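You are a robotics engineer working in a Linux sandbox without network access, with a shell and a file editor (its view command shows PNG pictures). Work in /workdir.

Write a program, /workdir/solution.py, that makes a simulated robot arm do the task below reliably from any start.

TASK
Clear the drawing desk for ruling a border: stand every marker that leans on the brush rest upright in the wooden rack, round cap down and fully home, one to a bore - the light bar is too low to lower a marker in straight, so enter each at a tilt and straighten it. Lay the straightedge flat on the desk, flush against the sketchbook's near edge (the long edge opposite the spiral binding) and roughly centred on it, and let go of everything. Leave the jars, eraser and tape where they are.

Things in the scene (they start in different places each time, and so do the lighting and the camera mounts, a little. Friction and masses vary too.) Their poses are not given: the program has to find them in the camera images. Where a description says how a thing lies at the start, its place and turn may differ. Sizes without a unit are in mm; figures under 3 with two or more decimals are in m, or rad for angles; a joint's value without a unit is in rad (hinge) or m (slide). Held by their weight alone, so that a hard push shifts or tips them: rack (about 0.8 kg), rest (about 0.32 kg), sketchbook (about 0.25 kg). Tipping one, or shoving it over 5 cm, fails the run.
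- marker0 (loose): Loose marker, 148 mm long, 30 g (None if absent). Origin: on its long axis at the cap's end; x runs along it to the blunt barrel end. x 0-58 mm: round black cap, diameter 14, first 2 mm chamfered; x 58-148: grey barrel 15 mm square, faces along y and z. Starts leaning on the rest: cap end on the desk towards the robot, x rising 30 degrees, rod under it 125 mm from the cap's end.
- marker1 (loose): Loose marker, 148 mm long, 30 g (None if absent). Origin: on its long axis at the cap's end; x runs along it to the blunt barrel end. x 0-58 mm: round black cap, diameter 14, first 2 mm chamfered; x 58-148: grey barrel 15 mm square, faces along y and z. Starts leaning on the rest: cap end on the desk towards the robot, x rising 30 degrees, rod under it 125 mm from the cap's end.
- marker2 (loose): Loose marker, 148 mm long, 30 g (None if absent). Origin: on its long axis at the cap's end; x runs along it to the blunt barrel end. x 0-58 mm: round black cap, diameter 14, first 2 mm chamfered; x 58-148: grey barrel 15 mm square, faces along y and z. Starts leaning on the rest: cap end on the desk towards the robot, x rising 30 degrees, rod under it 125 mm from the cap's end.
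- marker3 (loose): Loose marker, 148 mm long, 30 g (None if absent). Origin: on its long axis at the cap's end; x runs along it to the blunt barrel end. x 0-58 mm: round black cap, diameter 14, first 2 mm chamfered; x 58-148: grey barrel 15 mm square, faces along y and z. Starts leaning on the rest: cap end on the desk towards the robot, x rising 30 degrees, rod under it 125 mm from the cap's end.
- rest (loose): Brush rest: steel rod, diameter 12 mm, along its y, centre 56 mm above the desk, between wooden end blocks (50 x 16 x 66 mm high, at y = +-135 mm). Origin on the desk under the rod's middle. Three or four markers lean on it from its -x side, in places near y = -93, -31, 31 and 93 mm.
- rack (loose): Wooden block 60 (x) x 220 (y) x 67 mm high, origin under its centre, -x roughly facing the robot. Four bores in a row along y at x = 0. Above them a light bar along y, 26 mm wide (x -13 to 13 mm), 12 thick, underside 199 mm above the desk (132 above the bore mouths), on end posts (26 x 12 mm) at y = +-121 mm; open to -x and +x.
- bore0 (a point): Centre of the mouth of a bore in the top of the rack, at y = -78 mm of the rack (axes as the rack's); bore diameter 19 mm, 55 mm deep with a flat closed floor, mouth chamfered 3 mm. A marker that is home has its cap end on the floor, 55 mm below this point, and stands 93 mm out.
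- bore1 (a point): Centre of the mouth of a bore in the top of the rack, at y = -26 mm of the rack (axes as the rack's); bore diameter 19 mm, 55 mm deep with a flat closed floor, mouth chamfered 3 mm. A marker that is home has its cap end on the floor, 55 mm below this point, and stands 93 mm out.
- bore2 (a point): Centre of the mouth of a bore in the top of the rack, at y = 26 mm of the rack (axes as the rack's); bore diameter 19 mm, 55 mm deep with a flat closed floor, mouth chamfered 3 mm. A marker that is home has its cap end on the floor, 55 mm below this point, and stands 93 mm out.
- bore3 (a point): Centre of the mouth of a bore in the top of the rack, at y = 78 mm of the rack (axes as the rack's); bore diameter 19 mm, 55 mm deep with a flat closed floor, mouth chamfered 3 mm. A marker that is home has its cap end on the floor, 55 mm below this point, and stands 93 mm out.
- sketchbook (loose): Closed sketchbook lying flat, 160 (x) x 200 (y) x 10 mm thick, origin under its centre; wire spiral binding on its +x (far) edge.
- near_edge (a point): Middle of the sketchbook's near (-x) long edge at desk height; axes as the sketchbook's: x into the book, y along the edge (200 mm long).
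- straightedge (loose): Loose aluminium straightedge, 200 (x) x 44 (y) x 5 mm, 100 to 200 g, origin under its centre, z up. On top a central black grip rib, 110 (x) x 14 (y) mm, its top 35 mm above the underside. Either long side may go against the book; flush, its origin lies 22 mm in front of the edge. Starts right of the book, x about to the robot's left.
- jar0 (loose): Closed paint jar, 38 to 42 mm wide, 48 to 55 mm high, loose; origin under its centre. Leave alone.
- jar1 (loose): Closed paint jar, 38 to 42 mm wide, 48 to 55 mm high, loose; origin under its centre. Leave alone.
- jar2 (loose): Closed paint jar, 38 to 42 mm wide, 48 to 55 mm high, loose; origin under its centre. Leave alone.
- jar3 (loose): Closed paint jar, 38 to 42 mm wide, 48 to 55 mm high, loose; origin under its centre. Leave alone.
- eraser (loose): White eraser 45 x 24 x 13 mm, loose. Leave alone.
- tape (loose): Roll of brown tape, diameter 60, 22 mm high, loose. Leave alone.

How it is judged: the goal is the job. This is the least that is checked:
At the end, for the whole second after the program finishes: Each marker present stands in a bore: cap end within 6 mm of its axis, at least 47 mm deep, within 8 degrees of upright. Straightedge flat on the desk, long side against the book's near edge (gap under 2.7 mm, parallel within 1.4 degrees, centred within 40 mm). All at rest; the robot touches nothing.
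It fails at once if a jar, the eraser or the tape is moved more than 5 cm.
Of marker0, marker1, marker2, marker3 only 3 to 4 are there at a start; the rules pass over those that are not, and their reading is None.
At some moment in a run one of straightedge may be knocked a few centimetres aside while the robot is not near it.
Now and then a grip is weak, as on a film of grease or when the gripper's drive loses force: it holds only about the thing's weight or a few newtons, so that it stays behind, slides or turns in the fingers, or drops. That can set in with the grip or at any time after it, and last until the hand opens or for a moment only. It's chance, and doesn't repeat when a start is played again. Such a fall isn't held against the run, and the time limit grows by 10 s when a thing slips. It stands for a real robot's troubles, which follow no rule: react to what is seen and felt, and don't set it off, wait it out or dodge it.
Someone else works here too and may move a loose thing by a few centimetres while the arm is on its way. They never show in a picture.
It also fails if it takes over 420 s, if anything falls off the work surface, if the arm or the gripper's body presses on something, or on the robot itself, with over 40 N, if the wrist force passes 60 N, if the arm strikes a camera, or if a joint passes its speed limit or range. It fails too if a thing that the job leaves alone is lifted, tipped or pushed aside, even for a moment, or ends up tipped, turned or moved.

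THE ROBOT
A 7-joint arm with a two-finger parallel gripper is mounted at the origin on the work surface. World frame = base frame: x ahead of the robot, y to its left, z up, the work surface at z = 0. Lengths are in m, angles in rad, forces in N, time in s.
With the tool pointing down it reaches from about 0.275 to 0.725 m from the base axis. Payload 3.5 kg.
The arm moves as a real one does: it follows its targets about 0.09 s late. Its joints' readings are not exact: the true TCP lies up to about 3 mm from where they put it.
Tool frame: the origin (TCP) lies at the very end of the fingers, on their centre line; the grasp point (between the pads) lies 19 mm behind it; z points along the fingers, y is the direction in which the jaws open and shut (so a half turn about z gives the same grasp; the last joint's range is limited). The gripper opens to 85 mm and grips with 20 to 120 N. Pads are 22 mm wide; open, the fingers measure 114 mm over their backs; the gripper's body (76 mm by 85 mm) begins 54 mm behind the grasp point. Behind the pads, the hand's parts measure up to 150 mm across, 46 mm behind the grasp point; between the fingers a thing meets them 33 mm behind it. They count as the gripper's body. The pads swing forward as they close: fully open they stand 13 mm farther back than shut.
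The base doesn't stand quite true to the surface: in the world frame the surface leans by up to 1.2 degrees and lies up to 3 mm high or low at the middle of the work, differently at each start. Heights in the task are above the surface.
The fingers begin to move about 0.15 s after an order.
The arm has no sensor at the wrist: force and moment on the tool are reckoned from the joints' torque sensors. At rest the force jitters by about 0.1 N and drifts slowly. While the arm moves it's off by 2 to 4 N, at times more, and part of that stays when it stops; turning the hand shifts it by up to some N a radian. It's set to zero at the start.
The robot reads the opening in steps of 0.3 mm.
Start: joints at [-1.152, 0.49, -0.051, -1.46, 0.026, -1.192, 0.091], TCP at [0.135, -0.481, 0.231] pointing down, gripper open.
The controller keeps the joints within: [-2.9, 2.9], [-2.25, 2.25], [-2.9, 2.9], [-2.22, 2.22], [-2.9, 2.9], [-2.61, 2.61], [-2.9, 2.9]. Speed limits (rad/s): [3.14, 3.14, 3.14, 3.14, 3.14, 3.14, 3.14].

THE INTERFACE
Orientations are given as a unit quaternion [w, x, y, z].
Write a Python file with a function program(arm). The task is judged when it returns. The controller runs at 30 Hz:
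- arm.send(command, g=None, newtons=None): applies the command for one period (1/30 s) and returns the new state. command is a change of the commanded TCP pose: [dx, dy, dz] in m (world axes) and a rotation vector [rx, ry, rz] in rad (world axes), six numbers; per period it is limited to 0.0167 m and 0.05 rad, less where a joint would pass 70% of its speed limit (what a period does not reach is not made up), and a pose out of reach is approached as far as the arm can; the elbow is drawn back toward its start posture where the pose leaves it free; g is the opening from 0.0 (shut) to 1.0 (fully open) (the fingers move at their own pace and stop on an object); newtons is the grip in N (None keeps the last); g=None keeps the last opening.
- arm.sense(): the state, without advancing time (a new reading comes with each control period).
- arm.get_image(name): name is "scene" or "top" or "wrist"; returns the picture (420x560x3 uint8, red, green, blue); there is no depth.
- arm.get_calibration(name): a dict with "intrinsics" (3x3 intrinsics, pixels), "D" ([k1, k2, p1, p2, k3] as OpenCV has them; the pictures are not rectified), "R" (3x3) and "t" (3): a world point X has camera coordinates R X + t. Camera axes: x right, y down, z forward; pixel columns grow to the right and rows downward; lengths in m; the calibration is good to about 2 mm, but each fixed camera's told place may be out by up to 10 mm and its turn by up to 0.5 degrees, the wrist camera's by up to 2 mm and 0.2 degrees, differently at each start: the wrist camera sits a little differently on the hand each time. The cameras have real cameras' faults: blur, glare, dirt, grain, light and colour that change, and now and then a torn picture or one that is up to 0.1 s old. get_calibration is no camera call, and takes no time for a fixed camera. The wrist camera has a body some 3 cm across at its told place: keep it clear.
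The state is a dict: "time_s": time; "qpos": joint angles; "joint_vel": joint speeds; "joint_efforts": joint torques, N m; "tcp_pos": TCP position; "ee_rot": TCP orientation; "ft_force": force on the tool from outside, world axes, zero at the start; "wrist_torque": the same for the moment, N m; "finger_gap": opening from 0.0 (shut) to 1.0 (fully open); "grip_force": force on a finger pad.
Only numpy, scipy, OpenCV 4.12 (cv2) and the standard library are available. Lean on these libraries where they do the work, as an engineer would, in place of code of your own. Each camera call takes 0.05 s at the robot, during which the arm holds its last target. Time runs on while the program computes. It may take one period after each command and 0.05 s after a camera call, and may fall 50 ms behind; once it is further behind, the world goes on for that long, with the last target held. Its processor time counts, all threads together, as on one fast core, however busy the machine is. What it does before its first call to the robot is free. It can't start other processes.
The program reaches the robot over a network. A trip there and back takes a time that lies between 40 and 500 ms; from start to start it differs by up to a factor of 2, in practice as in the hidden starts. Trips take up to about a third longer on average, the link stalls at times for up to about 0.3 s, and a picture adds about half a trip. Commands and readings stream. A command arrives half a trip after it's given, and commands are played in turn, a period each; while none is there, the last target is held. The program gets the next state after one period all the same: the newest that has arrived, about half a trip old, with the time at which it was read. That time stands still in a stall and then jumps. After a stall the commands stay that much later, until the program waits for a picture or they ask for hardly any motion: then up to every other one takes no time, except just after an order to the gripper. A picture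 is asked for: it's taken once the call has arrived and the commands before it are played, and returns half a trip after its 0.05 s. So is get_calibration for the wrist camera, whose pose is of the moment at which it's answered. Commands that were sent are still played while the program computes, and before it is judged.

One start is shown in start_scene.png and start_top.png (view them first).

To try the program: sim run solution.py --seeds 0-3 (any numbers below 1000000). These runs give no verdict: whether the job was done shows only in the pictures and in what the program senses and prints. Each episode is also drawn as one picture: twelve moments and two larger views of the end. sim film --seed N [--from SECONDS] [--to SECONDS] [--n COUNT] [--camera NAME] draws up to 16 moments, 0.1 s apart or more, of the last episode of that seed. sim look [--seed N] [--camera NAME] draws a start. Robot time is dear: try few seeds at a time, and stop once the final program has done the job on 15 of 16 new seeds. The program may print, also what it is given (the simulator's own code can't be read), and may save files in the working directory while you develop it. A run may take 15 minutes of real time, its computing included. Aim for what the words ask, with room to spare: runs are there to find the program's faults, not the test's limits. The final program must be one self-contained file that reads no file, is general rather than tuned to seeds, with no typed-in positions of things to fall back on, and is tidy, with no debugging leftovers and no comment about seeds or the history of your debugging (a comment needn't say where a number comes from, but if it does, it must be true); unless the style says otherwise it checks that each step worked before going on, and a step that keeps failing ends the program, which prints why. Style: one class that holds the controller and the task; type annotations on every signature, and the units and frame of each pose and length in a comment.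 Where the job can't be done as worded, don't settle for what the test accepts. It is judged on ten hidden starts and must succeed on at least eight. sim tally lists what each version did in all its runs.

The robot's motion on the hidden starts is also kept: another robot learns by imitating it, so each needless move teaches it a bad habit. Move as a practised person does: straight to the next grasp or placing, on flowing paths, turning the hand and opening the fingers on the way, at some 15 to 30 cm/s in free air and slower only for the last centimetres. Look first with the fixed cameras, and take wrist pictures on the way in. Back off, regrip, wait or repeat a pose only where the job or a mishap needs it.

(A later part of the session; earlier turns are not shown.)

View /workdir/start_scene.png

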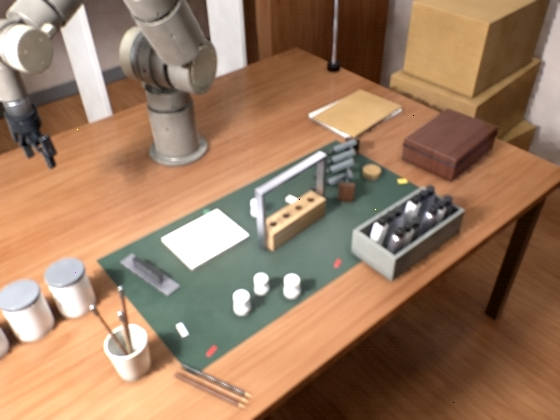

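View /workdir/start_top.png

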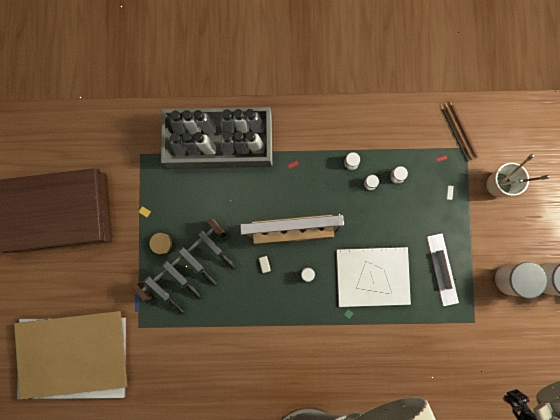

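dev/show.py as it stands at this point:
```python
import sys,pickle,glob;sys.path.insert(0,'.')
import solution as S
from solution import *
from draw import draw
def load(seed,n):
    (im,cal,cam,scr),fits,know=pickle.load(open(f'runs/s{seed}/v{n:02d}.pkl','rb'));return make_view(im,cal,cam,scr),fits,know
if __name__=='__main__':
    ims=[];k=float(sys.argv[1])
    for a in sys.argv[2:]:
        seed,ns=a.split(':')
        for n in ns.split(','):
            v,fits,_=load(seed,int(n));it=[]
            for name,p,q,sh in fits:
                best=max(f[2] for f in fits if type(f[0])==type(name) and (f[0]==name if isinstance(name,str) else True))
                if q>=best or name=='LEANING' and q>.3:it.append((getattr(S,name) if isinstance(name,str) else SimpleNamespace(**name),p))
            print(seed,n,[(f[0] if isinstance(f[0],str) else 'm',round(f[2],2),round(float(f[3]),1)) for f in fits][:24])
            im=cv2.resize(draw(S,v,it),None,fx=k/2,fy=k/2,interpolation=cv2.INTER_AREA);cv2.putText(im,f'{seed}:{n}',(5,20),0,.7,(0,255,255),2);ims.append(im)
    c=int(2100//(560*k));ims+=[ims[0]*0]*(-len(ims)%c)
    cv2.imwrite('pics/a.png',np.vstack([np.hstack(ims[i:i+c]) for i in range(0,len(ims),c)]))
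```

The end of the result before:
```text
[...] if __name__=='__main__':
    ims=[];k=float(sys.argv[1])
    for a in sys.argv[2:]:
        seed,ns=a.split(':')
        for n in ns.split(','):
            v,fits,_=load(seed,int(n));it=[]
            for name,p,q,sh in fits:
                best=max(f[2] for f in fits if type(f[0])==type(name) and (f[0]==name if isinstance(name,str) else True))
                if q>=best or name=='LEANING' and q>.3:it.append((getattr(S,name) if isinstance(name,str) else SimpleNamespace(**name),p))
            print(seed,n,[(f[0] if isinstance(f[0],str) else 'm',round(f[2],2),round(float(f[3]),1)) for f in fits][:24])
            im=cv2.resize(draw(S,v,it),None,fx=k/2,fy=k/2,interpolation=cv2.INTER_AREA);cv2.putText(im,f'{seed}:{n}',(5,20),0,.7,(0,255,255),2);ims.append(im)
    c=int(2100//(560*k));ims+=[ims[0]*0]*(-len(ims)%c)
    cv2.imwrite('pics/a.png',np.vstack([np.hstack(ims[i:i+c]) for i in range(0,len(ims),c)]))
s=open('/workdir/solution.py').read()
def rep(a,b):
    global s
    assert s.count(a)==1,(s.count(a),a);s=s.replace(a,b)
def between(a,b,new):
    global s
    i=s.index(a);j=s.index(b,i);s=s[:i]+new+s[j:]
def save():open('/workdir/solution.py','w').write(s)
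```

```bash
cd /workdir && sed -n 985,1045p solution.py; sed -n 1195,1222p solution.py; grep -v -E "leaning \[|grasp True|  dir|drawn" dev/last.log | head -220; cat dev/t10.py
```

```text

    def set_down(self, grip: Pose) -> None:
        """Lay down a marker that is held (hand in its frame) in a way that does not suit the rack."""
        print("Laying a marker down for a new grip.")
        plan = first_good(self.layings(grip))
        if plan.margin <= 0:
            raise RuntimeError("there is no room to lay a marker down")
        self.move(plan.legs, abort=self.empty, force_limit=12)
        self.release(OPEN_GAP)
        self.lost_at.insert(0, self.hand()[:3, 3])
        self.departure = [(self.target @ shift(z=-0.04), MEDIUM)]

    def take_marker(self, marker: Pose) -> Pose | None:
        """Take a marker (world) to the rack's lookout; returns the hand's pose in its frame."""
        plan = first_good(self.picks(marker, (60, 54, 66, 48, 72, 78), True))
        if plan.yaw is None or plan.margin <= -0.5:
            plan = first_good(self.picks(marker, (75, 90, -90, 60, 105), False))
        if plan.margin <= -0.5:
            raise RuntimeError("a marker lies where the hand cannot get at it")
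        onward = [] if plan.yaw is None else first_good(
            self.route(plan.lift[-1][0], self.rack_lookout(plan.grip, plan.yaw, height), self.obstacles(marker),
                       boxes_of(MARKER, inv(plan.grip))) for height in (0.012, 0.035)).legs
        if not self.grasp(plan.legs):
            return None
        others = [pose for pose in self.waiting if pose is not marker]
        if not self.carry(plan.lift + onward):
            self.lose_marker()
            if np.linalg.norm((self.lost_at[0] - plan.legs[-1][0][:3, 3])[:2]) > 0.015:  # else it has stayed put
                self.waiting = others
            return None
        self.waiting = others
        if plan.yaw is None:
            self.set_down(plan.grip)
            return None
        return plan.grip

    def seated(self, grip: Pose) -> bool:
        """Whether the wrist camera shows the held marker (hand in its frame) well down in the next bore."""
        for _ in range(2):
            view = self.wrist_view(0.07)
            rack = refine(view, RACK, self.rack, (4, 4, 1, 0.5, 0.5, 1),
                          boxes_of(MARKER, self.hand() @ inv(grip)), (10, 6, 4, 2))
            held = self.see_held(view, MARKER, grip, boxes_of(RACK, rack.pose))
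            if held.quality > 0.3 and rack.quality > 0.35:
                marker = inv(rack.pose @ BORES[self.free_bore()]) @ self.hand() @ inv(held.pose)
                at_mouth = apply(marker, (-marker[2, 3] / marker[2, 0], 0, 0))
                return marker[2, 3] < -30 * MM and np.linalg.norm(at_mouth) < 10 * MM and marker[2, 0] > np.cos(10 * DEG)
        return False

    def note_home(self) -> None:
        self.standing[self.free_bore()] = BORES[self.free_bore()] @ in_bore(BORE_DEPTH, 0, 0)

    def insert_marker(self, grip: Pose) -> None:
        """From the rack's lookout, put the held marker (hand in its frame) home. One that has slipped
        between the pads is not known well enough for that, and is laid down to be taken again."""
        tries = 0
        for _ in range(ATTEMPTS):
            view = self.wrist_view()
            if self.empty():
                self.lose_marker()
                return
            if self.grasp(approach(goal)):
                if self.carry(plan.legs):
                    self.place_rule(plan)
                self.rule = self.hand() @ inv(RULE_GRIP)
                self.release(OPEN_GAP)
                self.departure = [(shift(z=0.025) @ self.target, MEDIUM)]
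            self.travel(self.on_desk(self.rule) @ shift(-0.012, 0, 0.1) @ DOWN)
            for _ in range(2):
                view = self.wrist_view()
                found = self.see_rule(view)
                if found and self.see_book(view, self.rule) and self.is_flush():
                    return
            print("The straightedge is not flush; taking it again.")
            if not found:
                self.find_rule_afresh()
        raise RuntimeError("the straightedge could not be laid flush")

    def run(self) -> None:
        self.survey()
        self.shelve_markers()
        self.lay_rule()


def program(arm: Any) -> None:
    try:
        DeskClearer(arm).run()
    except RuntimeError as error:
        print(f"Stopped: {error}.")
seed 2: ran (60.71 s, 3.02 s of it while the program computed)
  peaks (forces smoothed over 0.04 s; joint_speed as a share of its limit): {'wrist_N': 12.48, 'joint_speed': 0.55}; upsets: ['rack was moved 19 mm at 8.1 s', 'straightedge knocked at 47.2 s']
  printed:
      11.8 v4 held  [-0.2  0.2  0.   0.  -0.3 -0. ] [0.63 0.63]
      11.8 v4 rack True [ 14.9 -11.9   1.1   0.4  -0.8  -0.2] [ 0.66  0.47 -0.01]
      14.7 v5 held  [ 0.2 -0.  -0.1  0.  -0.1 -0. ] [0.67 0.67]
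      14.7 v5 seated True [ 3.1  0.2  2.2  0.3 -0.4  0.4] 0.65
      21.5 v6 move True dF [ 2.9  3.2 15.5] gap 14.4
      22.3 v7 held  [0.9 0.1 0.1 0.  0.1 0. ] [0.61 0.6 ]
      22.3 v7 rack True [ 0.6  0.   1.1 -0.1  0.2  0.1] [0.63 0.49 0.63]
      25.3 v8 held  [ 0.  -0.  -0.1  0.  -0.1 -0.1] [0.63 0.63]
      25.3 v8 seated True [ 1.7  0.8  2.3  0.4 -0.5  0.1] 0.76
      32.9 v10 held  [ 0.7 -0.2  0.3  0.  -0.2  0.1] [0.58 0.57]
      32.9 v10 rack True [ 0.1  0.   1.   0.1  0.2 -0.3] [0.61 0.17 0.6 ]
      35.9 v11 held  [-0.1  0.1  0.1 -0.  -0.2 -0.1] [0.53 0.53]
      35.9 v11 seated True [ 1.1  1.3  0.1 -0.1 -0.4  0.2] 0.66
      43.2 v13 held  [ 0.   0.1  0.7 -0.   0.2  0.1] [0.48 0.48 0.08 0.47 0.43 0.05]
      43.2 v13 rack True [ 0.2  1.3 -0.6  0.2  0.   0.2] [0.66 0.29 0.66]
      46.4 v14 held  [-0.1  0.   0.3 -0.  -0.2  0. ] [0.57 0.57]
      46.4 v14 seated True [ 1.3  1.2  0.  -0.2  0.2 -0.1] 0.67
      54.9 v16 move True dF [ 3.7  4.5 15.9] gap 13.5
      55.6 v17 held  [ 0.6  0.3 -0.1  0.  -0.4 -0.1] [0.84 0.84]
      59.1 v18 flush True [ 0.4 -0.2  1.4  0.7] [0.82 0.55 0.46 0.74 0.63 0.94]
      59.1 v18 DONE track [0.2 0.2 0.1] [0.4 0.4 0.5]
seed 3: ran (47.17 s, 3.28 s of it while the program computed)
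  peaks (forces smoothed over 0.04 s; joint_speed as a share of its limit): {'wrist_N': 32.5, 'joint_speed': 0.57}; upsets: ['rack was moved 25 mm at 4.5 s']
  printed:
      11.3 v4 held  [-0.9  0.4 -0.1 -0.1 -0.6 -0.1] [0.48 0.48 0.48 0.39 0.55 0.52]
      11.3 v4 rack True [-9.5 16.4  2.8  0.4 -0.7 -0.3] [0.78 0.51 0.09]
      14.2 v5 held  [ 0.3  0.1 -0.2  0.  -0.  -0. ] [0.6  0.59]
      14.2 v5 seated True [ 0.6  0.7  1.2  0.1 -0.1  0.1] 0.76
      21.3 v7 held  [-0.5 -0.   0.  -0.1 -0.4 -0.1] [0.47 0.46 0.46 0.44 0.53 0.48]
      21.3 v7 rack True [-1.7  0.2  0.7 -0.2 -0.3 -0. ] [0.67 0.22 0.54]
      24.2 v8 held  [ 0.1 -0.1 -0.  -0.  -0.3 -0.1] [0.46 0.47 0.29 0.5  0.12 0.29]
      24.2 v8 seated True [ 1.   0.9  0.9  0.1 -0.5  0.1] 0.75
      30.7 v9 move True dF [ 2.1  3.  11.1] gap 14.4
      31.4 v10 held  [ 0.4 -0.2  0.3 -0.1 -0.3 -0. ] [0.48 0.46 0.42 0.51 0.1  0.55]
      31.4 v10 rack True [ 0.9  0.7  1.5 -0.1 -0.2 -0.2] [0.63 0.2  0.63]
      34.3 v11 held  [ 0.1  0.2  0.4 -0.  -0.4  0. ] [0.54 0.54]
      34.3 v11 seated True [ 0.6  0.6 -0.4 -0.2 -0.1 -0. ] 0.66
       low margin lay_rule carries -0.31
      41.9 v13 move True dF [ 3.5  3.2 12.2] gap 13.2
      42.5 v14 held  [ 0.7 -0.  -0.6 -0.   0.  -0.1] [0.82 0.82]
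      43.9 v14 move False dF [ 4.1  5.4 29.5] gap 13.2
      45.0 v14 move True dF [ 6.9  4.6 29.5] gap 31.9
      45.6 v15 flush True [ 0.8  0.8  0.9 -0.2] [0.86 0.64 0.35 0.97 0.57 0.97]
      45.6 v15 DONE track [ 0.1  0.2 -0.1] [0.4 0.4 0.8]
seed 4: ran (178.72 s, 13.44 s of it while the program computed)
  peaks (forces smoothed over 0.04 s; joint_speed as a share of its limit): {'wrist_N': 42.56, 'joint_speed': 0.56}
  printed:
       9.8 v3 move False dF [2.1 1.2 2.1] gap 14.7
    The grip has gone weak; taking hold again.
      14.7 v4 held  [-0.7  0.2  0.2 -0.  -0.5  0.1] [0.6  0.61]
      14.7 v4 rack True [-0.4 -4.6  1.3 -0.3  0.   0.3] [0.69 0.41 0.68]
      16.1 v4 move False dF [ 6.2  3.8 18.2] gap 14.4
      16.8 v5 resync [  3.252   0.697   6.42   -0.03  -17.233   1.419] [ 0.065  0.989 -0.11  -2.036 -0.045  1.077  0.1  ]
      16.8 v5 held SLIP [-9.7 -0.6  0.9  0.1  1.3  0.1] [0.29 0.38 0.66 0.65 0.64 0.41]
      16.8 v5 seated False [ 4.8 -3.4 -1.5 -0.2  1.5  0. ] 0.71
    A marker has not gone into its bore; backing out.
      18.2 v5 move True dF [15.6  6.2 34. ] gap 14.4
      19.1 v6 resync [-3.235 -0.665 -6.306 -0.47  17.255 -1.451] [ 0.12   0.748 -0.171 -2.096 -0.129  0.645  0.19 ]
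      19.1 v6 held SLIP [-17.3  -0.1   6.    0.1   1.    0.2] [0.33 0.33 0.57 0.54 0.51 0.65]
      19.1 v6 rack True [ 2.1 -0.5  2.6 -0.2 -0.4 -0.3] [0.64 0.61 0.64]
    Laying a marker down for a new grip.
      26.1 v7 stray (array([0.34 , 0.132, 0.009]), array([0.936, 0.353, 0.001])) [0.64 0.55 0.49 0.44 0.33 0.27]
      33.5 v8 held  [ 2.1  0.5  0.1 -0.1 -0.4 -0.1] [0.41 0.63]
      33.5 v8 rack True [ 0.   0.2 -1.1  0.   0.1  0.1] [0.73 0.65 0.75]
      36.6 v9 held  [-3.3  0.  -0.1  0.1  0.3  0. ] [0.4  0.66]
      36.6 v9 seated True [ 1.  -1.8  0.2  0.4  0.9  0.4] 0.71
      43.8 v10 move True dF [ 3.2  2.7 13.1] gap 14.4
      44.6 v11 held  [ 1.2  0.1 -0.1  0.  -0.  -0. ] [0.6 0.6]
      44.6 v11 rack True [-1.6 -1.5  0.2  0.2  0.4  0.1] [0.6  0.41 0.6 ]
      47.6 v12 held  [ 0.2 -0.1 -0.3 -0.  -0.4 -0.1] [0.61 0.61]
      47.6 v12 seated True [ 1.4  0.7  2.7  0.1 -0.4 -0. ] 0.61
      55.4 v14 held  [ 0.1 -0.1  0.2 -0.   0.1 -0.1] [0.59 0.51]
      55.4 v14 rack True [-0.6  0.3  0.5  0.4  0.2  0.1] [0.58 0.35 0.57]
      57.0 v14 move False dF [ 6.9  2.6 16.7] gap 14.4
      57.9 v15 resync [  5.786  -0.986  12.776   3.347 -28.243  -2.842] [ 0.402  1.007 -0.233 -1.93   0.199  0.895  0.168]
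      57.9 v15 held  [-1.7 -0.3 -0.4  0.1  0.3  0.1] [0.44 0.6 ]
      58.7 v16 held  [-2.3 -0.3 -0.5  0.1  0.1  0.1] [0.47 0.62]
      58.7 v16 seated False [-0.3  1.   1.3 -0.3 -0.5 -1.5] -0.0
    A marker has not gone into its bore; backing out.
      60.0 v16 move True dF [18.2  3.6 43.5] gap 14.4
      60.9 v17 resync [ -6.165   0.628 -13.303  -3.54   29.131   2.864] [ 0.421  0.773 -0.227 -2.015  0.198  0.535  0.096]
      60.9 v17 held SLIP [-18.9  -0.   10.4   0.1  -3.2   0.1] [0.21 0.42 0.11 0.65 0.07 0.57]
      60.9 v17 rack True [ 2.   0.5  1.3 -0.5 -0.3 -0.3] [0.59 0.29 0.61]
    Laying a marker down for a new grip.
      67.6 v18 stray (array([0.402, 0.161, 0.01 ]), array([ 0.939,  0.343, -0.001])) [0.64 0.54 0.5  0.41 0.29 0.29]
      71.7 v18 move False dF [1.5 1.  2.8] gap 14.7
    The grip has gone weak; taking hold again.
      77.6 v19 held  [-0.1  0.2 -0.3 -0.  -0.3 -0.2] [0.57 0.52]
      77.6 v19 rack True [-1.4 -0.8 -1.2 -0.   0.1  0.1] [0.55 0.41 0.55]
      79.0 v19 move False dF [ 5.1  2.1 13.2] gap 14.1
      79.7 v20 resync [  1.937  -0.734   4.865   2.621 -12.852  -3.279] [ 0.368  0.981 -0.15  -2.013  0.25   1.009  0.082]
      79.7 v20 held SLIP [-15.7  -0.3   7.9   0.    2.7  -0.1] [0.29 0.41 0.6  0.56 0.55 0.69]
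      79.7 v20 seated False [ 0.9  0.1  1.5  0.   0.9 -0.1] 0.45
    A marker has not gone into its bore; backing out.
      81.1 v20 move True dF [11.4  4.3 25.5] gap 14.1
      81.9 v21 resync [-2.028  0.888 -4.935 -2.065 12.9    4.343] [ 0.435  0.732 -0.23  -2.032  0.229  0.529  0.068]
      81.9 v21 held SLIP [-16.4  -1.9  -2.6   0.1   0.1   0.2] [0.23 0.22 0.64 0.64 0.54 0.64]
      81.9 v21 rack True [ 1.1  1.1  1.1  0.1 -0.  -0.1] [0.63 0.29 0.63]
    Laying a marker down for a new grip.
      88.5 v22 stray (array([0.389, 0.164, 0.011]), array([ 0.951,  0.31 , -0.001])) [0.62 0.48 0.42 0.4  0.37 0.27]
      95.9 v23 held  [-0.   0.4 -0.2 -0.1 -0.1 -0.2] [0.5  0.53]
      95.9 v23 rack True [-1.9 -1.3 -2.9  0.   0.3  0.1] [0.54 0.41 0.54]
      97.3 v23 move False dF [ 6.4  2.6 16. ] gap 14.1
      98.0 v24 resync [  1.656  -0.672   3.758   2.516 -11.779  -3.079] [ 0.362  0.983 -0.145 -2.013  0.246  1.009  0.082]
      98.0 v24 held SLIP [-18.7  -0.5   9.1   0.1   3.3  -0. ] [0.29 0.38 0.58 0.68 0.57 0.59]
      98.0 v24 seated False [1.7 0.4 3.5 0.1 0.7 0.2] 0.46
    A marker has not gone into its bore; backing out.
      99.4 v24 move True dF [11.   3.6 24.2] gap 14.1
     100.2 v25 resync [-1.897  0.655 -4.163 -2.002 12.358  3.712] [ 0.432  0.728 -0.227 -2.033  0.227  0.527  0.067]
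     100.2 v25 held SLIP [-19.8  -1.7   2.9   0.    4.   -0. ] [0.23 0.27 0.63 0.56 0.58 0.58]
     100.2 v25 rack True [ 1.8  1.4  2.6  0.1 -0.1 -0. ] [0.58 0.2  0.58]
    Laying a marker down for a new grip.
     106.6 v26 stray (array([0.396, 0.155, 0.011]), array([ 0.922,  0.387, -0.003])) [0.64 0.52 0.46 0.34 0.32 0.27]
     114.0 v27 held  [-0.3  0.2 -0.  -0.  -0.3 -0. ] [0.49 0.49 0.63 0.63 0.52 0.46]
     114.0 v27 rack True [-1.5 -0.9 -1.9  0.   0.1  0.1] [0.56 0.4  0.56]
     115.6 v27 move False dF [ 5.   2.7 17.2] gap 14.1
     116.3 v28 resync [  1.525  -0.757   3.349   2.638 -10.685  -3.445] [ 0.342  0.962 -0.124 -2.013  0.242  0.981  0.064]
     116.3 v28 held SLIP [-19.4  -0.5   8.2   0.1   2.8   0. ] [0.26 0.32 0.55 0.57 0.61 0.64]
     116.3 v28 seated False [ 2.7 -0.6  2.6  0.1  0.1  0.3] 0.4
    A marker has not gone into its bore; backing out.
     117.7 v28 move True dF [10.9  3.  22.8] gap 14.1
     118.5 v29 held SLIP [-20.5  -1.8  -0.8   0.2  -0.1   0.2] [0.2  0.17 0.57 0.62 0.64 0.56]
     118.5 v29 rack True [ 1.8  1.   2.4 -0.2 -0.4 -0.1] [0.59 0.42 0.6 ]
    Laying a marker down for a new grip.
     125.1 v30 stray (array([0.396, 0.156, 0.012]), array([ 0.919,  0.394, -0.004])) [0.64 0.55 0.51 0.48 0.47 0.43]
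     132.8 v31 held  [-0.4 -0.1  0.2  0.  -0.1  0.1] [0.51 0.52]
     132.8 v31 rack True [-2.2 -1.3 -3.   0.1  0.4  0. ] [0.56 0.36 0.53]
     134.2 v31 move False dF [ 5.4  1.9 14.6] gap 14.1
     135.0 v32 resync [ 1.262 -0.62   2.968  2.261 -9.723 -2.936] [ 0.349  0.976 -0.129 -2.018  0.244  1.009  0.073]
     135.0 v32 held SLIP [-21.2  -0.7   4.5   0.    0.5   0.1] [0.25 0.33 0.59 0.57 0.62 0.64]
     135.0 v32 seated False [1.6 0.2 3.6 0.1 0.9 0.1] 0.46
    A marker has not gone into its bore; backing out.
     136.3 v32 move True dF [10.1  3.3 21.5] gap 14.1
     137.2 v33 held SLIP [-20.1  -1.7   1.3   0.    2.9   0.1] [0.2  0.15 0.66 0.57 0.65 0.58]
     137.2 v33 rack True [ 2.2  1.3  2.8 -0.1 -0.4 -0. ] [0.63 0.21 0.62]
    Laying a marker down for a new grip.
     143.5 v34 stray (array([0.395, 0.158, 0.012]), array([ 0.931,  0.366, -0.004])) [0.62 0.54 0.45 0.31 0.28 0.25]
     151.2 v35 held  [-0.6 -0.1  0.2  0.  -0.   0.1] [0.52 0.5 ]
     151.2 v35 rack True [-2.  -1.3 -2.6  0.1  0.4 -0. ] [0.6  0.4  0.61]
     152.6 v35 move False dF [ 5.7  3.  17.4] gap 14.1
     153.3 v36 resync [ 1.115 -0.463  2.653  2.033 -8.951 -2.377] [ 0.353  0.974 -0.135 -2.011  0.244  0.99   0.076]
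     153.3 v36 held SLIP [-20.7  -0.2   9.2  -0.    2.5  -0.1] [0.25 0.39 0.62 0.58 0.48 0.65]
     153.3 v36 seated False [ 3.4 -0.   2.6 -0.3 -0.2 -0. ] 0.36
    A marker has not gone into its bore; backing out.
     154.6 v36 move True dF [ 9.6  4.1 21.3] gap 14.1
     155.5 v37 held SLIP [-21.2  -1.7   1.9   0.1   2.4   0. ] [0.25 0.25 0.65 0.55 0.63 0.64]
     155.5 v37 rack True [ 2.2  1.4  2.5 -0.1 -0.4  0. ] [0.58 0.28 0.61]
    Laying a marker down for a new grip.
     161.8 v38 stray (array([0.397, 0.158, 0.012]), array([ 0.933,  0.361, -0.005])) [0.61 0.51 0.47 0.4  0.35 0.29]
     169.2 v39 held  [-0.3  0.4 -0.3 -0.1 -0.1 -0.2] [0.52 0.55]
     169.2 v39 rack True [-2.4 -1.5 -2.6  0.   0.5 -0. ] [0.58 0.39 0.58]
     170.5 v39 move False dF [ 5.2  3.  14.8] gap 14.1
     171.2 v40 resync [  1.269  -0.585   3.21    1.65  -10.243  -2.448] [ 0.356  0.983 -0.134 -2.021  0.249  1.025  0.073]
     171.2 v40 held SLIP [-18.3  -0.6   8.7   0.    3.6  -0. ] [0.25 0.33 0.62 0.57 0.69 0.59]
     171.2 v40 seated False [ 1.4  0.2  3.  -0.1  0.7 -0.1] 0.49
    A marker has not gone into its bore; backing out.
     172.5 v40 move True dF [11.2  3.4 25.1] gap 14.1
     173.4 v41 held SLIP [-11.5  -1.9  -5.7   0.1   1.5   0.1] [0.23 0.22 0.64 0.58 0.64 0.66]
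     173.4 v41 rack True [ 2.   1.5  2.8  0.1 -0.2  0. ] [0.62 0.21 0.62]
    Laying a marker down for a new grip.
     177.0 v41 Stopped a marker could not be put home
seed 5: ran (81.63 s, 7.18 s of it while the program computed)
  peaks (forces smoothed over 0.04 s; joint_speed as a share of its limit): {'wrist_N': 44.19, 'joint_speed': 0.57}; upsets: ['straightedge knocked at 22.8 s']
  printed:
      11.9 v4 held  [-0.2 -0.1 -0.1 -0.  -0.6 -0. ] [0.51 0.51]
      11.9 v4 rack True [-1.3 -3.2  4.6  0.5 -0.3 -0. ] [0.58 0.73 0.49]
      14.9 v5 held  [ 0.4 -0.1  0.1  0.  -0.   0. ] [0.57 0.57]
      14.9 v5 seated True [ 1.3  0.2 -0.1  0.7  0.4  0.8] 0.7
      22.2 v7 held  [ 0.9 -0.7  0.1 -0.   0.   0. ] [0.51 0.5 ]
      22.2 v7 rack True [-0.1 -0.1 -0.4 -0.1  0.1 -0. ] [0.65 0.13 0.65]
      25.2 v8 held  [-0.  -0.1 -0.4 -0.  -0.5  0. ] [0.55 0.55]
      25.2 v8 seated True [ 1.8  2.   2.2  0.9 -0.5  0.8] 0.64
      32.5 v10 held  [ 1.4 -0.3  0.3  0.   0.3  0. ] [0.4  0.53]
      32.5 v10 rack True [-0.5  0.1 -1.2  0.3  0.1  0.1] [0.6  0.26 0.59]
      35.6 v11 held  [ 0.6 -0.3 -0.1  0.  -0.3 -0. ] [0.56 0.56]
      35.6 v11 seated True [ 3.2  3.5  1.  -0.2 -0.4  0.2] 0.57
      43.2 v13 held  [-0.1 -0.6  0.1  0.1 -0.   0.1] [0.45 0.43 0.54 0.35 0.32 0.4 ]
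      43.2 v13 rack True [ 0.3  1.   0.9  0.2 -0.1  0.1] [0.67 0.46 0.68]
      44.8 v13 move False dF [ 5.8  2.4 14.8] gap 14.4
      45.4 v14 resync [  3.908  -1.308  10.875   3.974 -24.229  -3.895] [ 0.713  1.098 -0.338 -2.025  0.4    1.027  0.3  ]
      45.4 v14 held  [-3.2 -0.4 -0.7  0.1  0.   0.1] [0.29 0.42 0.54 0.49 0.43 0.41]
      46.1 v15 held SLIP [-3.3 -0.6 -0.7  0.   3.2  0. ] [0.25 0.39 0.55 0.57 0.43 0.38]
      46.1 v15 seated False [ 3.9  2.1 -0.8  0.1  0.8 -0.3] 0.44
    A marker has not gone into its bore; backing out.
      47.6 v15 move True dF [18.2  6.1 44.3] gap 14.4
      48.3 v16 resync [ -4.164   1.052 -11.387  -3.849  25.085   4.034] [ 0.768  0.843 -0.391 -2.091  0.313  0.601  0.26 ]
      48.3 v16 held SLIP [  0.6  -3.4 -12.3   0.   -3.6   0. ] [0.34 0.34 0.48 0.48 0.43 0.53]
      48.3 v16 rack True [ 1.5  0.9  0.8 -0.1 -0.3  0.2] [0.69 0.29 0.69]
    Laying a marker down for a new grip.
      48.3 v16 route 3 1.44
      48.3 v16 route 3 1.3
      48.3 v16 route 3 1.44
      48.3 v16 route 3 1.44
      48.3 v16 route 3 1.3
      48.3 v16 route 3 1.44
      48.3 v16 route 3 1.43
      48.3 v16 route 3 1.44
      48.3 v16 route 3 1.3
      48.3 v16 route 3 1.44
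      57.8 v17 stray (array([0.393, 0.198, 0.01 ]), array([0.947, 0.322, 0.01 ])) [0.6  0.44 0.37 0.36 0.34 0.26]
      65.1 v18 held  [-0.5  1.1  0.1 -0.1 -0.2 -0.1] [0.49 0.49 0.58 0.58 0.59 0.35]
      65.1 v18 rack True [-2.3 -1.5 -2.   0.1  0.2  0. ] [0.69 0.27 0.69]
      68.1 v19 held  [-0.4 -0.1 -0.1 -0.  -0.   0. ] [0.54 0.54]
      68.1 v19 seated True [ 3.2  2.4 -0.7 -0.2  0.4 -0.4] 0.61
      76.3 v21 move True dF [ 3.   3.6 12.9] gap 13.5
      77.0 v22 held  [ 1.8  0.  -0.9 -0.   0.7 -0.1] [0.79 0.79]
      80.0 v23 flush True [-0.3 -0.1  0.2  0.7] [0.87 0.55 0.42 0.97 0.59 0.97]
      80.0 v23 DONE track [0.2 0.2 0.1] [1.3 0.6 3.5]
seed 6: ran (83.96 s, 6.28 s of it while the program computed)
  peaks (forces smoothed over 0.04 s; joint_speed as a share of its limit): {'wrist_N': 44.23, 'joint_speed': 0.59}; upsets: ['straightedge knocked at 8.6 s']
  printed:
       8.3 v3 route 2 1.53
      10.5 v3 move False dF [0.5 1.  0.8] gap 15.0
    The grip has gone weak; taking hold again.
      16.4 v4 held  [ 1.5 -1.4 -0.2  0.1 -0.2  0.1] [0.36 0.44 0.54 0.56 0.39 0.53]
      16.4 v4 rack True [-2.  -3.2 -0.3 -0.   0.  -0.6] [0.81 0.59 0.79]
      19.6 v5 held  [ 0.  -0.  -0.1  0.  -0.1  0. ] [0.45 0.45 0.52 0.39 0.54 0.38]
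from show import *
import time
np.set_printoptions(precision=1,suppress=True,linewidth=200)
T=lambda p:to_twist(p)/np.repeat([MM,DEG],3)
for seed in sys.argv[1:]:
  for f in sorted(glob.glob(f'runs/s{seed}/v*'))[1:]:
    n=int(f[-6:-4]);v,fits,k=load(seed,n)
    D=DeskClearer.__new__(DeskClearer);vars(D).update(k);t=time.process_time()
    r=[x for x in fits if x[0]=='RACK'];h=[x for x in fits if not isinstance(x[0],str)]
    if len(r)>1 and h:
        screen=join([boxes_of(SimpleNamespace(**h[0][0]),h[0][1])]+[boxes_of(MARKER,D.rack@p) for p in D.standing.values()])
        m=locate(v,RACK,D.on_desk(D.rack),.065,12*DEG,ON_DESK,screen);print(seed,n,'rack',round(max(x[2] for x in r),2),round(m.quality,2),T(m.pose),round(time.process_time()-t,2))
    r=[x for x in fits if x[0]=='REST']
    if r:
        m=locate(v,REST,D.on_desk(D.rest),.065,12*DEG,ON_DESK);print(seed,n,'rest',round(max(x[2] for x in r),2),round(m.quality,2),T(m.pose),round(m.share,2))
```

```bash
cd /workdir && export OMP_NUM_THREADS=1 OPENBLAS_NUM_THREADS=1; cat > dev/t11.py <<'E'
from show import *
np.set_printoptions(precision=1,suppress=True,linewidth=200)
seed,n=sys.argv[1],int(sys.argv[2])
st=pickle.load(open(f'runs/s{seed}/states{n:02d}.pkl','rb'))
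v,fits,k=load(seed,n); _,_,k2=load(seed,n+1)
h=max((x for x in fits if not isinstance(x[0],str)),key=lambda x:x[2])
hand=kinematics(k['state']['qpos'])[0]
fr=h[1]@h[0]['frames'][0]@shift(x=-0.02935)
g=inv(hand)@fr
b=min(set(range(4))-set(k['standing']))
for s in st:
    H=kinematics(s[5])[0];m=inv(k2['rack']@BORES[b])@H@g
    print(round(s[0],2),'cap',m[:3,3]*1e3,'top',apply(m,(.148,0,0))*1e3,'tilt',round(np.arcsin(m[0,0])/DEG,1),'F',s[2],'lag',(s[6]-s[1])*1e3,round(s[4]))
E
python3 dev/t11.py 4 4; python3 dev/t11.py 4 23;python3 dev/show.py 1.25 4:4,5,14,15,23,24
```

View /workdir/pics/a.png

```text
14.91 cap [-60.8   5.1  11.1] top [-49.1   4.5 158.7] tilt 4.5 F [ 2.7 -0.5  0.2] lag [-0.3 -0.4 -0.2] 24
14.94 cap [-60.8   5.   11.1] top [-49.2   4.4 158.6] tilt 4.5 F [ 2.9 -0.8  0.2] lag [-0.2 -0.4 -0.1] 24
14.97 cap [-60.9   5.   11. ] top [-49.2   4.4 158.6] tilt 4.5 F [ 3.2 -0.9  0.1] lag [-0.1 -0.3 -0.1] 24
15.03 cap [-60.9   4.9  11. ] top [-49.2   4.3 158.5] tilt 4.5 F [ 3.  -1.1  0.1] lag [ 0.2 -0.3  0. ] 24
15.06 cap [-60.9   4.9  10.9] top [-49.2   4.2 158.5] tilt 4.5 F [ 2.8 -1.1  0.2] lag [ 0.9 -0.3  0.1] 24
15.09 cap [-60.9   4.9  10.9] top [-49.3   4.2 158.5] tilt 4.5 F [ 3.  -1.5  0.1] lag [ 1.9 -0.4  0.2] 24
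15.12 cap [-61.    4.8  10.9] top [-49.3   4.2 158.4] tilt 4.5 F [ 3.1 -1.2  0.1] lag [ 3.3 -0.5  0.3] 24
15.16 cap [-61.    4.8  10.9] top [-49.3   4.2 158.4] tilt 4.5 F [ 3.  -1.2 -0. ] lag [ 5.3 -0.7  0.4] 24
15.19 cap [-61.    4.8  10.9] top [-49.3   4.2 158.4] tilt 4.5 F [ 3.1 -1.2  0. ] lag [ 7.7 -0.9  0.6] 24
15.22 cap [-61.    4.8  10.9] top [-49.3   4.2 158.4] tilt 4.5 F [ 3.  -1.   0.1] lag [10.4 -1.1  0.8] 24
15.26 cap [-61.    4.8  10.8] top [-49.3   4.1 158.4] tilt 4.5 F [ 3.2 -1.2 -0.1] lag [13.5 -1.5  1. ] 24
15.27 cap [-61.    4.8  10.8] top [-49.3   4.1 158.4] tilt 4.5 F [ 3.  -1.1 -0.1] lag [16.8 -1.8  1.2] 24
15.3 cap [-61.    4.8  10.8] top [-49.3   4.1 158.4] tilt 4.5 F [ 3.2 -1.  -0.2] lag [20.1 -2.1  1.4] 24
15.33 cap [-61.    4.8  10.8] top [-49.3   4.1 158.4] tilt 4.5 F [ 3.1 -1.2 -0.1] lag [23.4 -2.4  1.6] 24
15.37 cap [-61.    4.8  10.9] top [-49.3   4.2 158.4] tilt 4.5 F [ 3.  -1.2  0.4] lag [26.6 -2.8  1.6] 24
15.4 cap [-60.8   4.8  11. ] top [-49.2   4.2 158.5] tilt 4.5 F [ 2.3 -1.1  0.2] lag [29.4 -3.1  1.4] 24
15.43 cap [-60.3   4.9  11.2] top [-49.    4.4 158.8] tilt 4.4 F [ 2.5 -1.   0.6] lag [31.7 -3.6  0.8] 24
15.45 cap [-59.9   5.1  11.4] top [-48.9   4.6 159. ] tilt 4.3 F [ 2.4 -0.2  0.6] lag [33.6 -3.9  0. ] 24
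15.48 cap [-58.7   5.2  11.9] top [-48.4   4.8 159.5] tilt 4.0 F [ 2.4 -0.9 -0.6] lag [34.5 -4.3 -1.5] 24
15.52 cap [-57.    5.2  12.4] top [-47.9   4.8 160.1] tilt 3.5 F [ 2.5 -1.   0.1] lag [34.7 -4.5 -3.3] 24
15.56 cap [-54.5   5.   12.6] top [-47.2   4.6 160.5] tilt 2.8 F [ 2.  -0.8 -0.2] lag [34.  -4.4 -5.2] 24
15.59 cap [-51.8   4.8  13. ] top [-46.4   4.5 160.9] tilt 2.1 F [ 1.4 -0.2  0.7] lag [32.8 -4.3 -7.4] 24
15.62 cap [-48.1   4.7  13.5] top [-45.4   4.4 161.4] tilt 1.1 F [1.7 0.2 0.5] lag [ 30.9  -4.2 -10. ] 24
15.66 cap [-43.9   4.5  13.7] top [-44.3   4.2 161.7] tilt -0.1 F [ 1.4 -0.6  0.2] lag [ 28.4  -4.1 -12.3] 24
15.69 cap [-39.4   4.3  13.6] top [-43.1   4.  161.5] tilt -1.4 F [0.6 0.  0.9] lag [ 25.8  -4.  -14.4] 24
15.72 cap [-34.7   4.1  13.2] top [-41.9   3.8 161. ] tilt -2.8 F [2.4 0.5 0.2] lag [ 23.1  -3.7 -16.2] 24
15.76 cap [-29.9   3.8  12.6] top [-40.6   3.5 160.2] tilt -4.2 F [2.  0.1 0.7] lag [ 20.4  -3.5 -17.7] 24
15.79 cap [-25.1   3.5  11.8] top [-39.5   3.2 159.1] tilt -5.6 F [ 1.6 -0.5  1.2] lag [ 17.7  -3.2 -18.9] 24
15.84 cap [-19.   3.  10.] top [-38.2   2.7 156.7] tilt -7.5 F [ 1.5 -0.2  0.2] lag [ 14.5  -2.8 -19.1] 24
15.88 cap [-15.7   2.5   8.3] top [-37.7   2.3 154.7] tilt -8.5 F [ 1.8 -0.9  0.4] lag [ 13.   -2.3 -19.2] 24
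15.93 cap [-10.8   1.9   6.1] top [-36.4   1.6 151.9] tilt -9.9 F [ 2.2 -0.9 -0.5] lag [ 10.5  -1.7 -18.7] 24
15.96 cap [-8.1  1.5  4.8] top [-35.6   1.3 150.2] tilt -10.7 F [ 1.2  0.3 -1.4] lag [  9.3  -1.4 -18.9] 24
15.98 cap [-6.4  1.3  3.7] top [-34.9   1.2 148.9] tilt -11.1 F [ 1.  -0.2 -2.1] lag [  8.8  -1.3 -19.3] 24
15.98 cap [-6.4  1.3  3.7] top [-34.9   1.2 148.9] tilt -11.1 F [ 1.  -0.2 -2.1] lag [  9.4  -1.3 -20.6] 24
15.98 cap [-6.4  1.3  3.7] top [-34.9   1.2 148.9] tilt -11.1 F [ 1.  -0.2 -2.1] lag [ 10.2  -1.3 -21.8] 24
16.08 cap [-0.5  0.9  2.9] top [-32.2   0.7 147.5] tilt -12.4 F [-3.   1.2 14.5] lag [  6.6  -0.8 -22. ] 25
16.12 cap [0.8 0.9 2.6] top [-31.4   0.7 147.1] tilt -12.5 F [-2.9  2.4 16.1] lag [  6.3  -0.8 -22.6] 25
16.15 cap [1.8 0.8 2.3] top [-30.6   0.6 146.7] tilt -12.7 F [-4.6  1.6 20.2] lag [  5.4  -0.8 -22.3] 25
16.18 cap [2.7 0.8 1.8] top [-29.8   0.7 146.2] tilt -12.7 F [-4.3  2.3 20.9] lag [  4.5  -0.8 -21.8] 25
96.06 cap [-59.9   2.3  14.7] top [-48.2   1.8 162.2] tilt 4.5 F [ 2.1 -0.2  0.2] lag [-0.2 -0.2 -0.2] 23
96.09 cap [-59.9   2.3  14.6] top [-48.3   1.7 162.2] tilt 4.5 F [ 2.2 -0.2  0.2] lag [-0.1 -0.1 -0.2] 23
96.12 cap [-59.9   2.3  14.6] top [-48.3   1.7 162.2] tilt 4.5 F [ 2.4 -0.3  0.1] lag [-0.  -0.1 -0.2] 23
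96.19 cap [-59.9   2.2  14.6] top [-48.3   1.7 162.1] tilt 4.5 F [ 2.4 -0.2  0.2] lag [ 0.3 -0.1 -0.2] 23
96.22 cap [-59.9   2.2  14.6] top [-48.3   1.7 162.1] tilt 4.5 F [ 2.3 -0.   0.1] lag [ 0.8 -0.1 -0.3] 23
96.26 cap [-59.9   2.2  14.6] top [-48.3   1.6 162.1] tilt 4.5 F [2.4 0.1 0.3] lag [ 1.7 -0.1 -0.4] 23
96.29 cap [-59.9   2.2  14.6] top [-48.3   1.6 162.1] tilt 4.5 F [ 2.4 -0.1  0.3] lag [ 3.1 -0.1 -0.5] 23
96.33 cap [-59.9   2.2  14.6] top [-48.3   1.6 162.1] tilt 4.5 F [ 2.4 -0.   0.3] lag [ 4.8 -0.2 -0.8] 23
96.37 cap [-59.9   2.1  14.6] top [-48.3   1.6 162.1] tilt 4.5 F [ 2.3 -0.2  0.2] lag [ 7.  -0.3 -1.1] 23
96.4 cap [-59.9   2.1  14.6] top [-48.3   1.6 162.1] tilt 4.5 F [ 2.4 -0.1  0.3] lag [ 9.6 -0.4 -1.4] 23
96.42 cap [-59.9   2.1  14.6] top [-48.3   1.6 162.1] tilt 4.5 F [ 2.5 -0.2  0.3] lag [12.4 -0.5 -1.8] 23
96.46 cap [-59.9   2.1  14.6] top [-48.3   1.6 162.1] tilt 4.5 F [ 2.4 -0.   0.3] lag [15.4 -0.7 -2.2] 23
96.49 cap [-59.9   2.   14.5] top [-48.3   1.6 162.1] tilt 4.5 F [ 2.4 -0.2  0.5] lag [18.5 -0.7 -2.6] 23
96.52 cap [-60.    1.9  14.5] top [-48.3   1.5 162. ] tilt 4.5 F [ 2.4 -0.2  0.3] lag [21.6 -0.8 -3. ] 23
96.55 cap [-60.    1.8  14.3] top [-48.3   1.4 161.9] tilt 4.5 F [ 2.5 -0.3 -0.1] lag [24.5 -0.8 -3.4] 23
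96.59 cap [-59.6   1.9  14.4] top [-48.2   1.4 161.9] tilt 4.4 F [ 2.  -0.2 -0.2] lag [27.  -1.  -4.1] 23
96.62 cap [-58.9   2.   14.9] top [-48.    1.5 162.5] tilt 4.2 F [ 2.9 -0.1  0.7] lag [28.9 -1.2 -5.4] 23
96.66 cap [-58.2   2.1  15.1] top [-47.7   1.6 162.8] tilt 4.0 F [ 3.1  0.  -0.1] lag [30.5 -1.4 -6.6] 23
96.69 cap [-57.3   2.2  15.4] top [-47.5   1.6 163.1] tilt 3.8 F [ 2.1  0.4 -0.3] lag [31.6 -1.5 -8.1] 23
96.72 cap [-55.5   2.3  16. ] top [-46.9   1.7 163.8] tilt 3.3 F [ 1.3  0.  -0.3] lag [ 31.7  -1.6 -10.2] 23
96.76 cap [-52.8   2.3  16.8] top [-46.    1.7 164.6] tilt 2.6 F [ 2.4 -0.7  1.2] lag [ 30.9  -1.7 -12.6] 23
96.8 cap [-48.6   2.3  17.4] top [-44.8   1.6 165.3] tilt 1.5 F [ 0.6 -1.9  0.8] lag [ 28.8  -1.7 -15. ] 23
96.83 cap [-44.7   2.3  17.5] top [-43.8   1.6 165.5] tilt 0.4 F [ 1.5 -0.8  0. ] lag [ 26.9  -1.7 -17. ] 23
96.88 cap [-40.    2.2  16.5] top [-42.7   1.6 164.5] tilt -1.0 F [ 1.9 -0.5  0.6] lag [ 24.4  -1.7 -17.9] 23
96.91 cap [-36.2   2.1  15.5] top [-41.9   1.5 163.4] tilt -2.2 F [ 2.6 -0.2 -1.2] lag [ 22.5  -1.6 -18.8] 23
96.94 cap [-32.    1.9  14.7] top [-40.9   1.4 162.4] tilt -3.4 F [ 0.9  0.6 -0.7] lag [ 20.3  -1.6 -19.9] 23
96.97 cap [-27.9   1.7  13.8] top [-39.9   1.3 161.3] tilt -4.7 F [ 1.  -0.6 -1.9] lag [ 18.2  -1.4 -20.8] 23
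97.01 cap [-23.4   1.5  13.3] top [-38.8   1.1 160.5] tilt -6.0 F [ 1.6 -0.7 -0.8] lag [ 15.9  -1.2 -22. ] 23
97.03 cap [-21.    1.4  13.1] top [-38.2   1.1 160.1] tilt -6.7 F [ 1.5 -0.6  0.3] lag [ 14.9  -1.2 -23.6] 23
97.03 cap [-21.    1.4  13.1] top [-38.2   1.1 160.1] tilt -6.7 F [ 1.5 -0.6  0.3] lag [ 15.4  -1.2 -25.3] 23
97.04 cap [-18.7   1.3  12.9] top [-37.6   1.  159.7] tilt -7.3 F [ 1.5 -1.2  0.3] lag [ 14.5  -1.1 -26.6] 23
97.08 cap [-14.5   1.1  11.8] top [-36.5   0.8 158.2] tilt -8.6 F [ 2.1  0.4 -0.8] lag [ 12.7  -0.9 -26.8] 23
97.11 cap [-11.5   0.7   9.9] top [-36.    0.5 155.8] tilt -9.5 F [2.5 0.6 1.2] lag [ 11.7  -0.6 -26. ] 23
97.19 cap [-6.3 -0.3  4.2] top [-35.   -0.3 149.4] tilt -11.2 F [ 1.4 -1.4 -0.7] lag [  9.5   0.3 -21.1] 23
97.22 cap [-4.4 -0.6  4.1] top [-34.3  -0.5 149. ] tilt -11.6 F [-3.3 -0.3 11.4] lag [  9.1   0.5 -21.9] 24
97.25 cap [-2.3 -0.6  4. ] top [-33.3  -0.6 148.7] tilt -12.1 F [-1.3  0.2 10.9] lag [  8.3   0.6 -22.6] 24
97.28 cap [-0.6 -0.7  3.7] top [-32.4  -0.7 148.3] tilt -12.4 F [-1.4 -0.3 14.1] lag [  7.9   0.7 -23.1] 24
97.33 cap [ 1.  -0.7  2.9] top [-31.3  -0.7 147.3] tilt -12.6 F [-1.8  0.3 14.5] lag [  6.6   0.7 -22.1] 24
97.37 cap [ 1.7 -0.8  2.3] top [-30.7  -0.8 146.7] tilt -12.7 F [-2.  -0.2 15.8] lag [  5.9   0.7 -21.5] 24
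4 4 [('m', 0.6, 0.6), ('m', 0.61, 0.6), ('RACK', 0.69, 0.6), ('RACK', 0.41, 0.6), ('RACK', 0.68, 0.6)]
4 5 [('RACK', 0.71, 0.3), ('m', 0.29, 0.6), ('m', 0.38, 0.6), ('m', 0.66, 0.7), ('m', 0.65, 0.7), ('m', 0.64, 0.7), ('m', 0.41, 0.7)]
4 14 [('m', 0.59, 0.6), ('m', 0.51, 0.6), ('RACK', 0.58, 0.6), ('RACK', 0.35, 0.5), ('RACK', 0.57, 0.6)]
4 15 [('RACK', -0.01, 0.3), ('m', 0.44, 0.4), ('m', 0.6, 0.4)]
4 23 [('m', 0.5, 0.6), ('m', 0.53, 0.6), ('RACK', 0.54, 0.6), ('RACK', 0.41, 0.6), ('RACK', 0.54, 0.6)]
4 24 [('RACK', 0.46, 0.4), ('m', 0.29, 0.6), ('m', 0.38, 0.6), ('m', 0.58, 0.7), ('m', 0.68, 0.7), ('m', 0.57, 0.6), ('m', 0.59, 0.6)]
```

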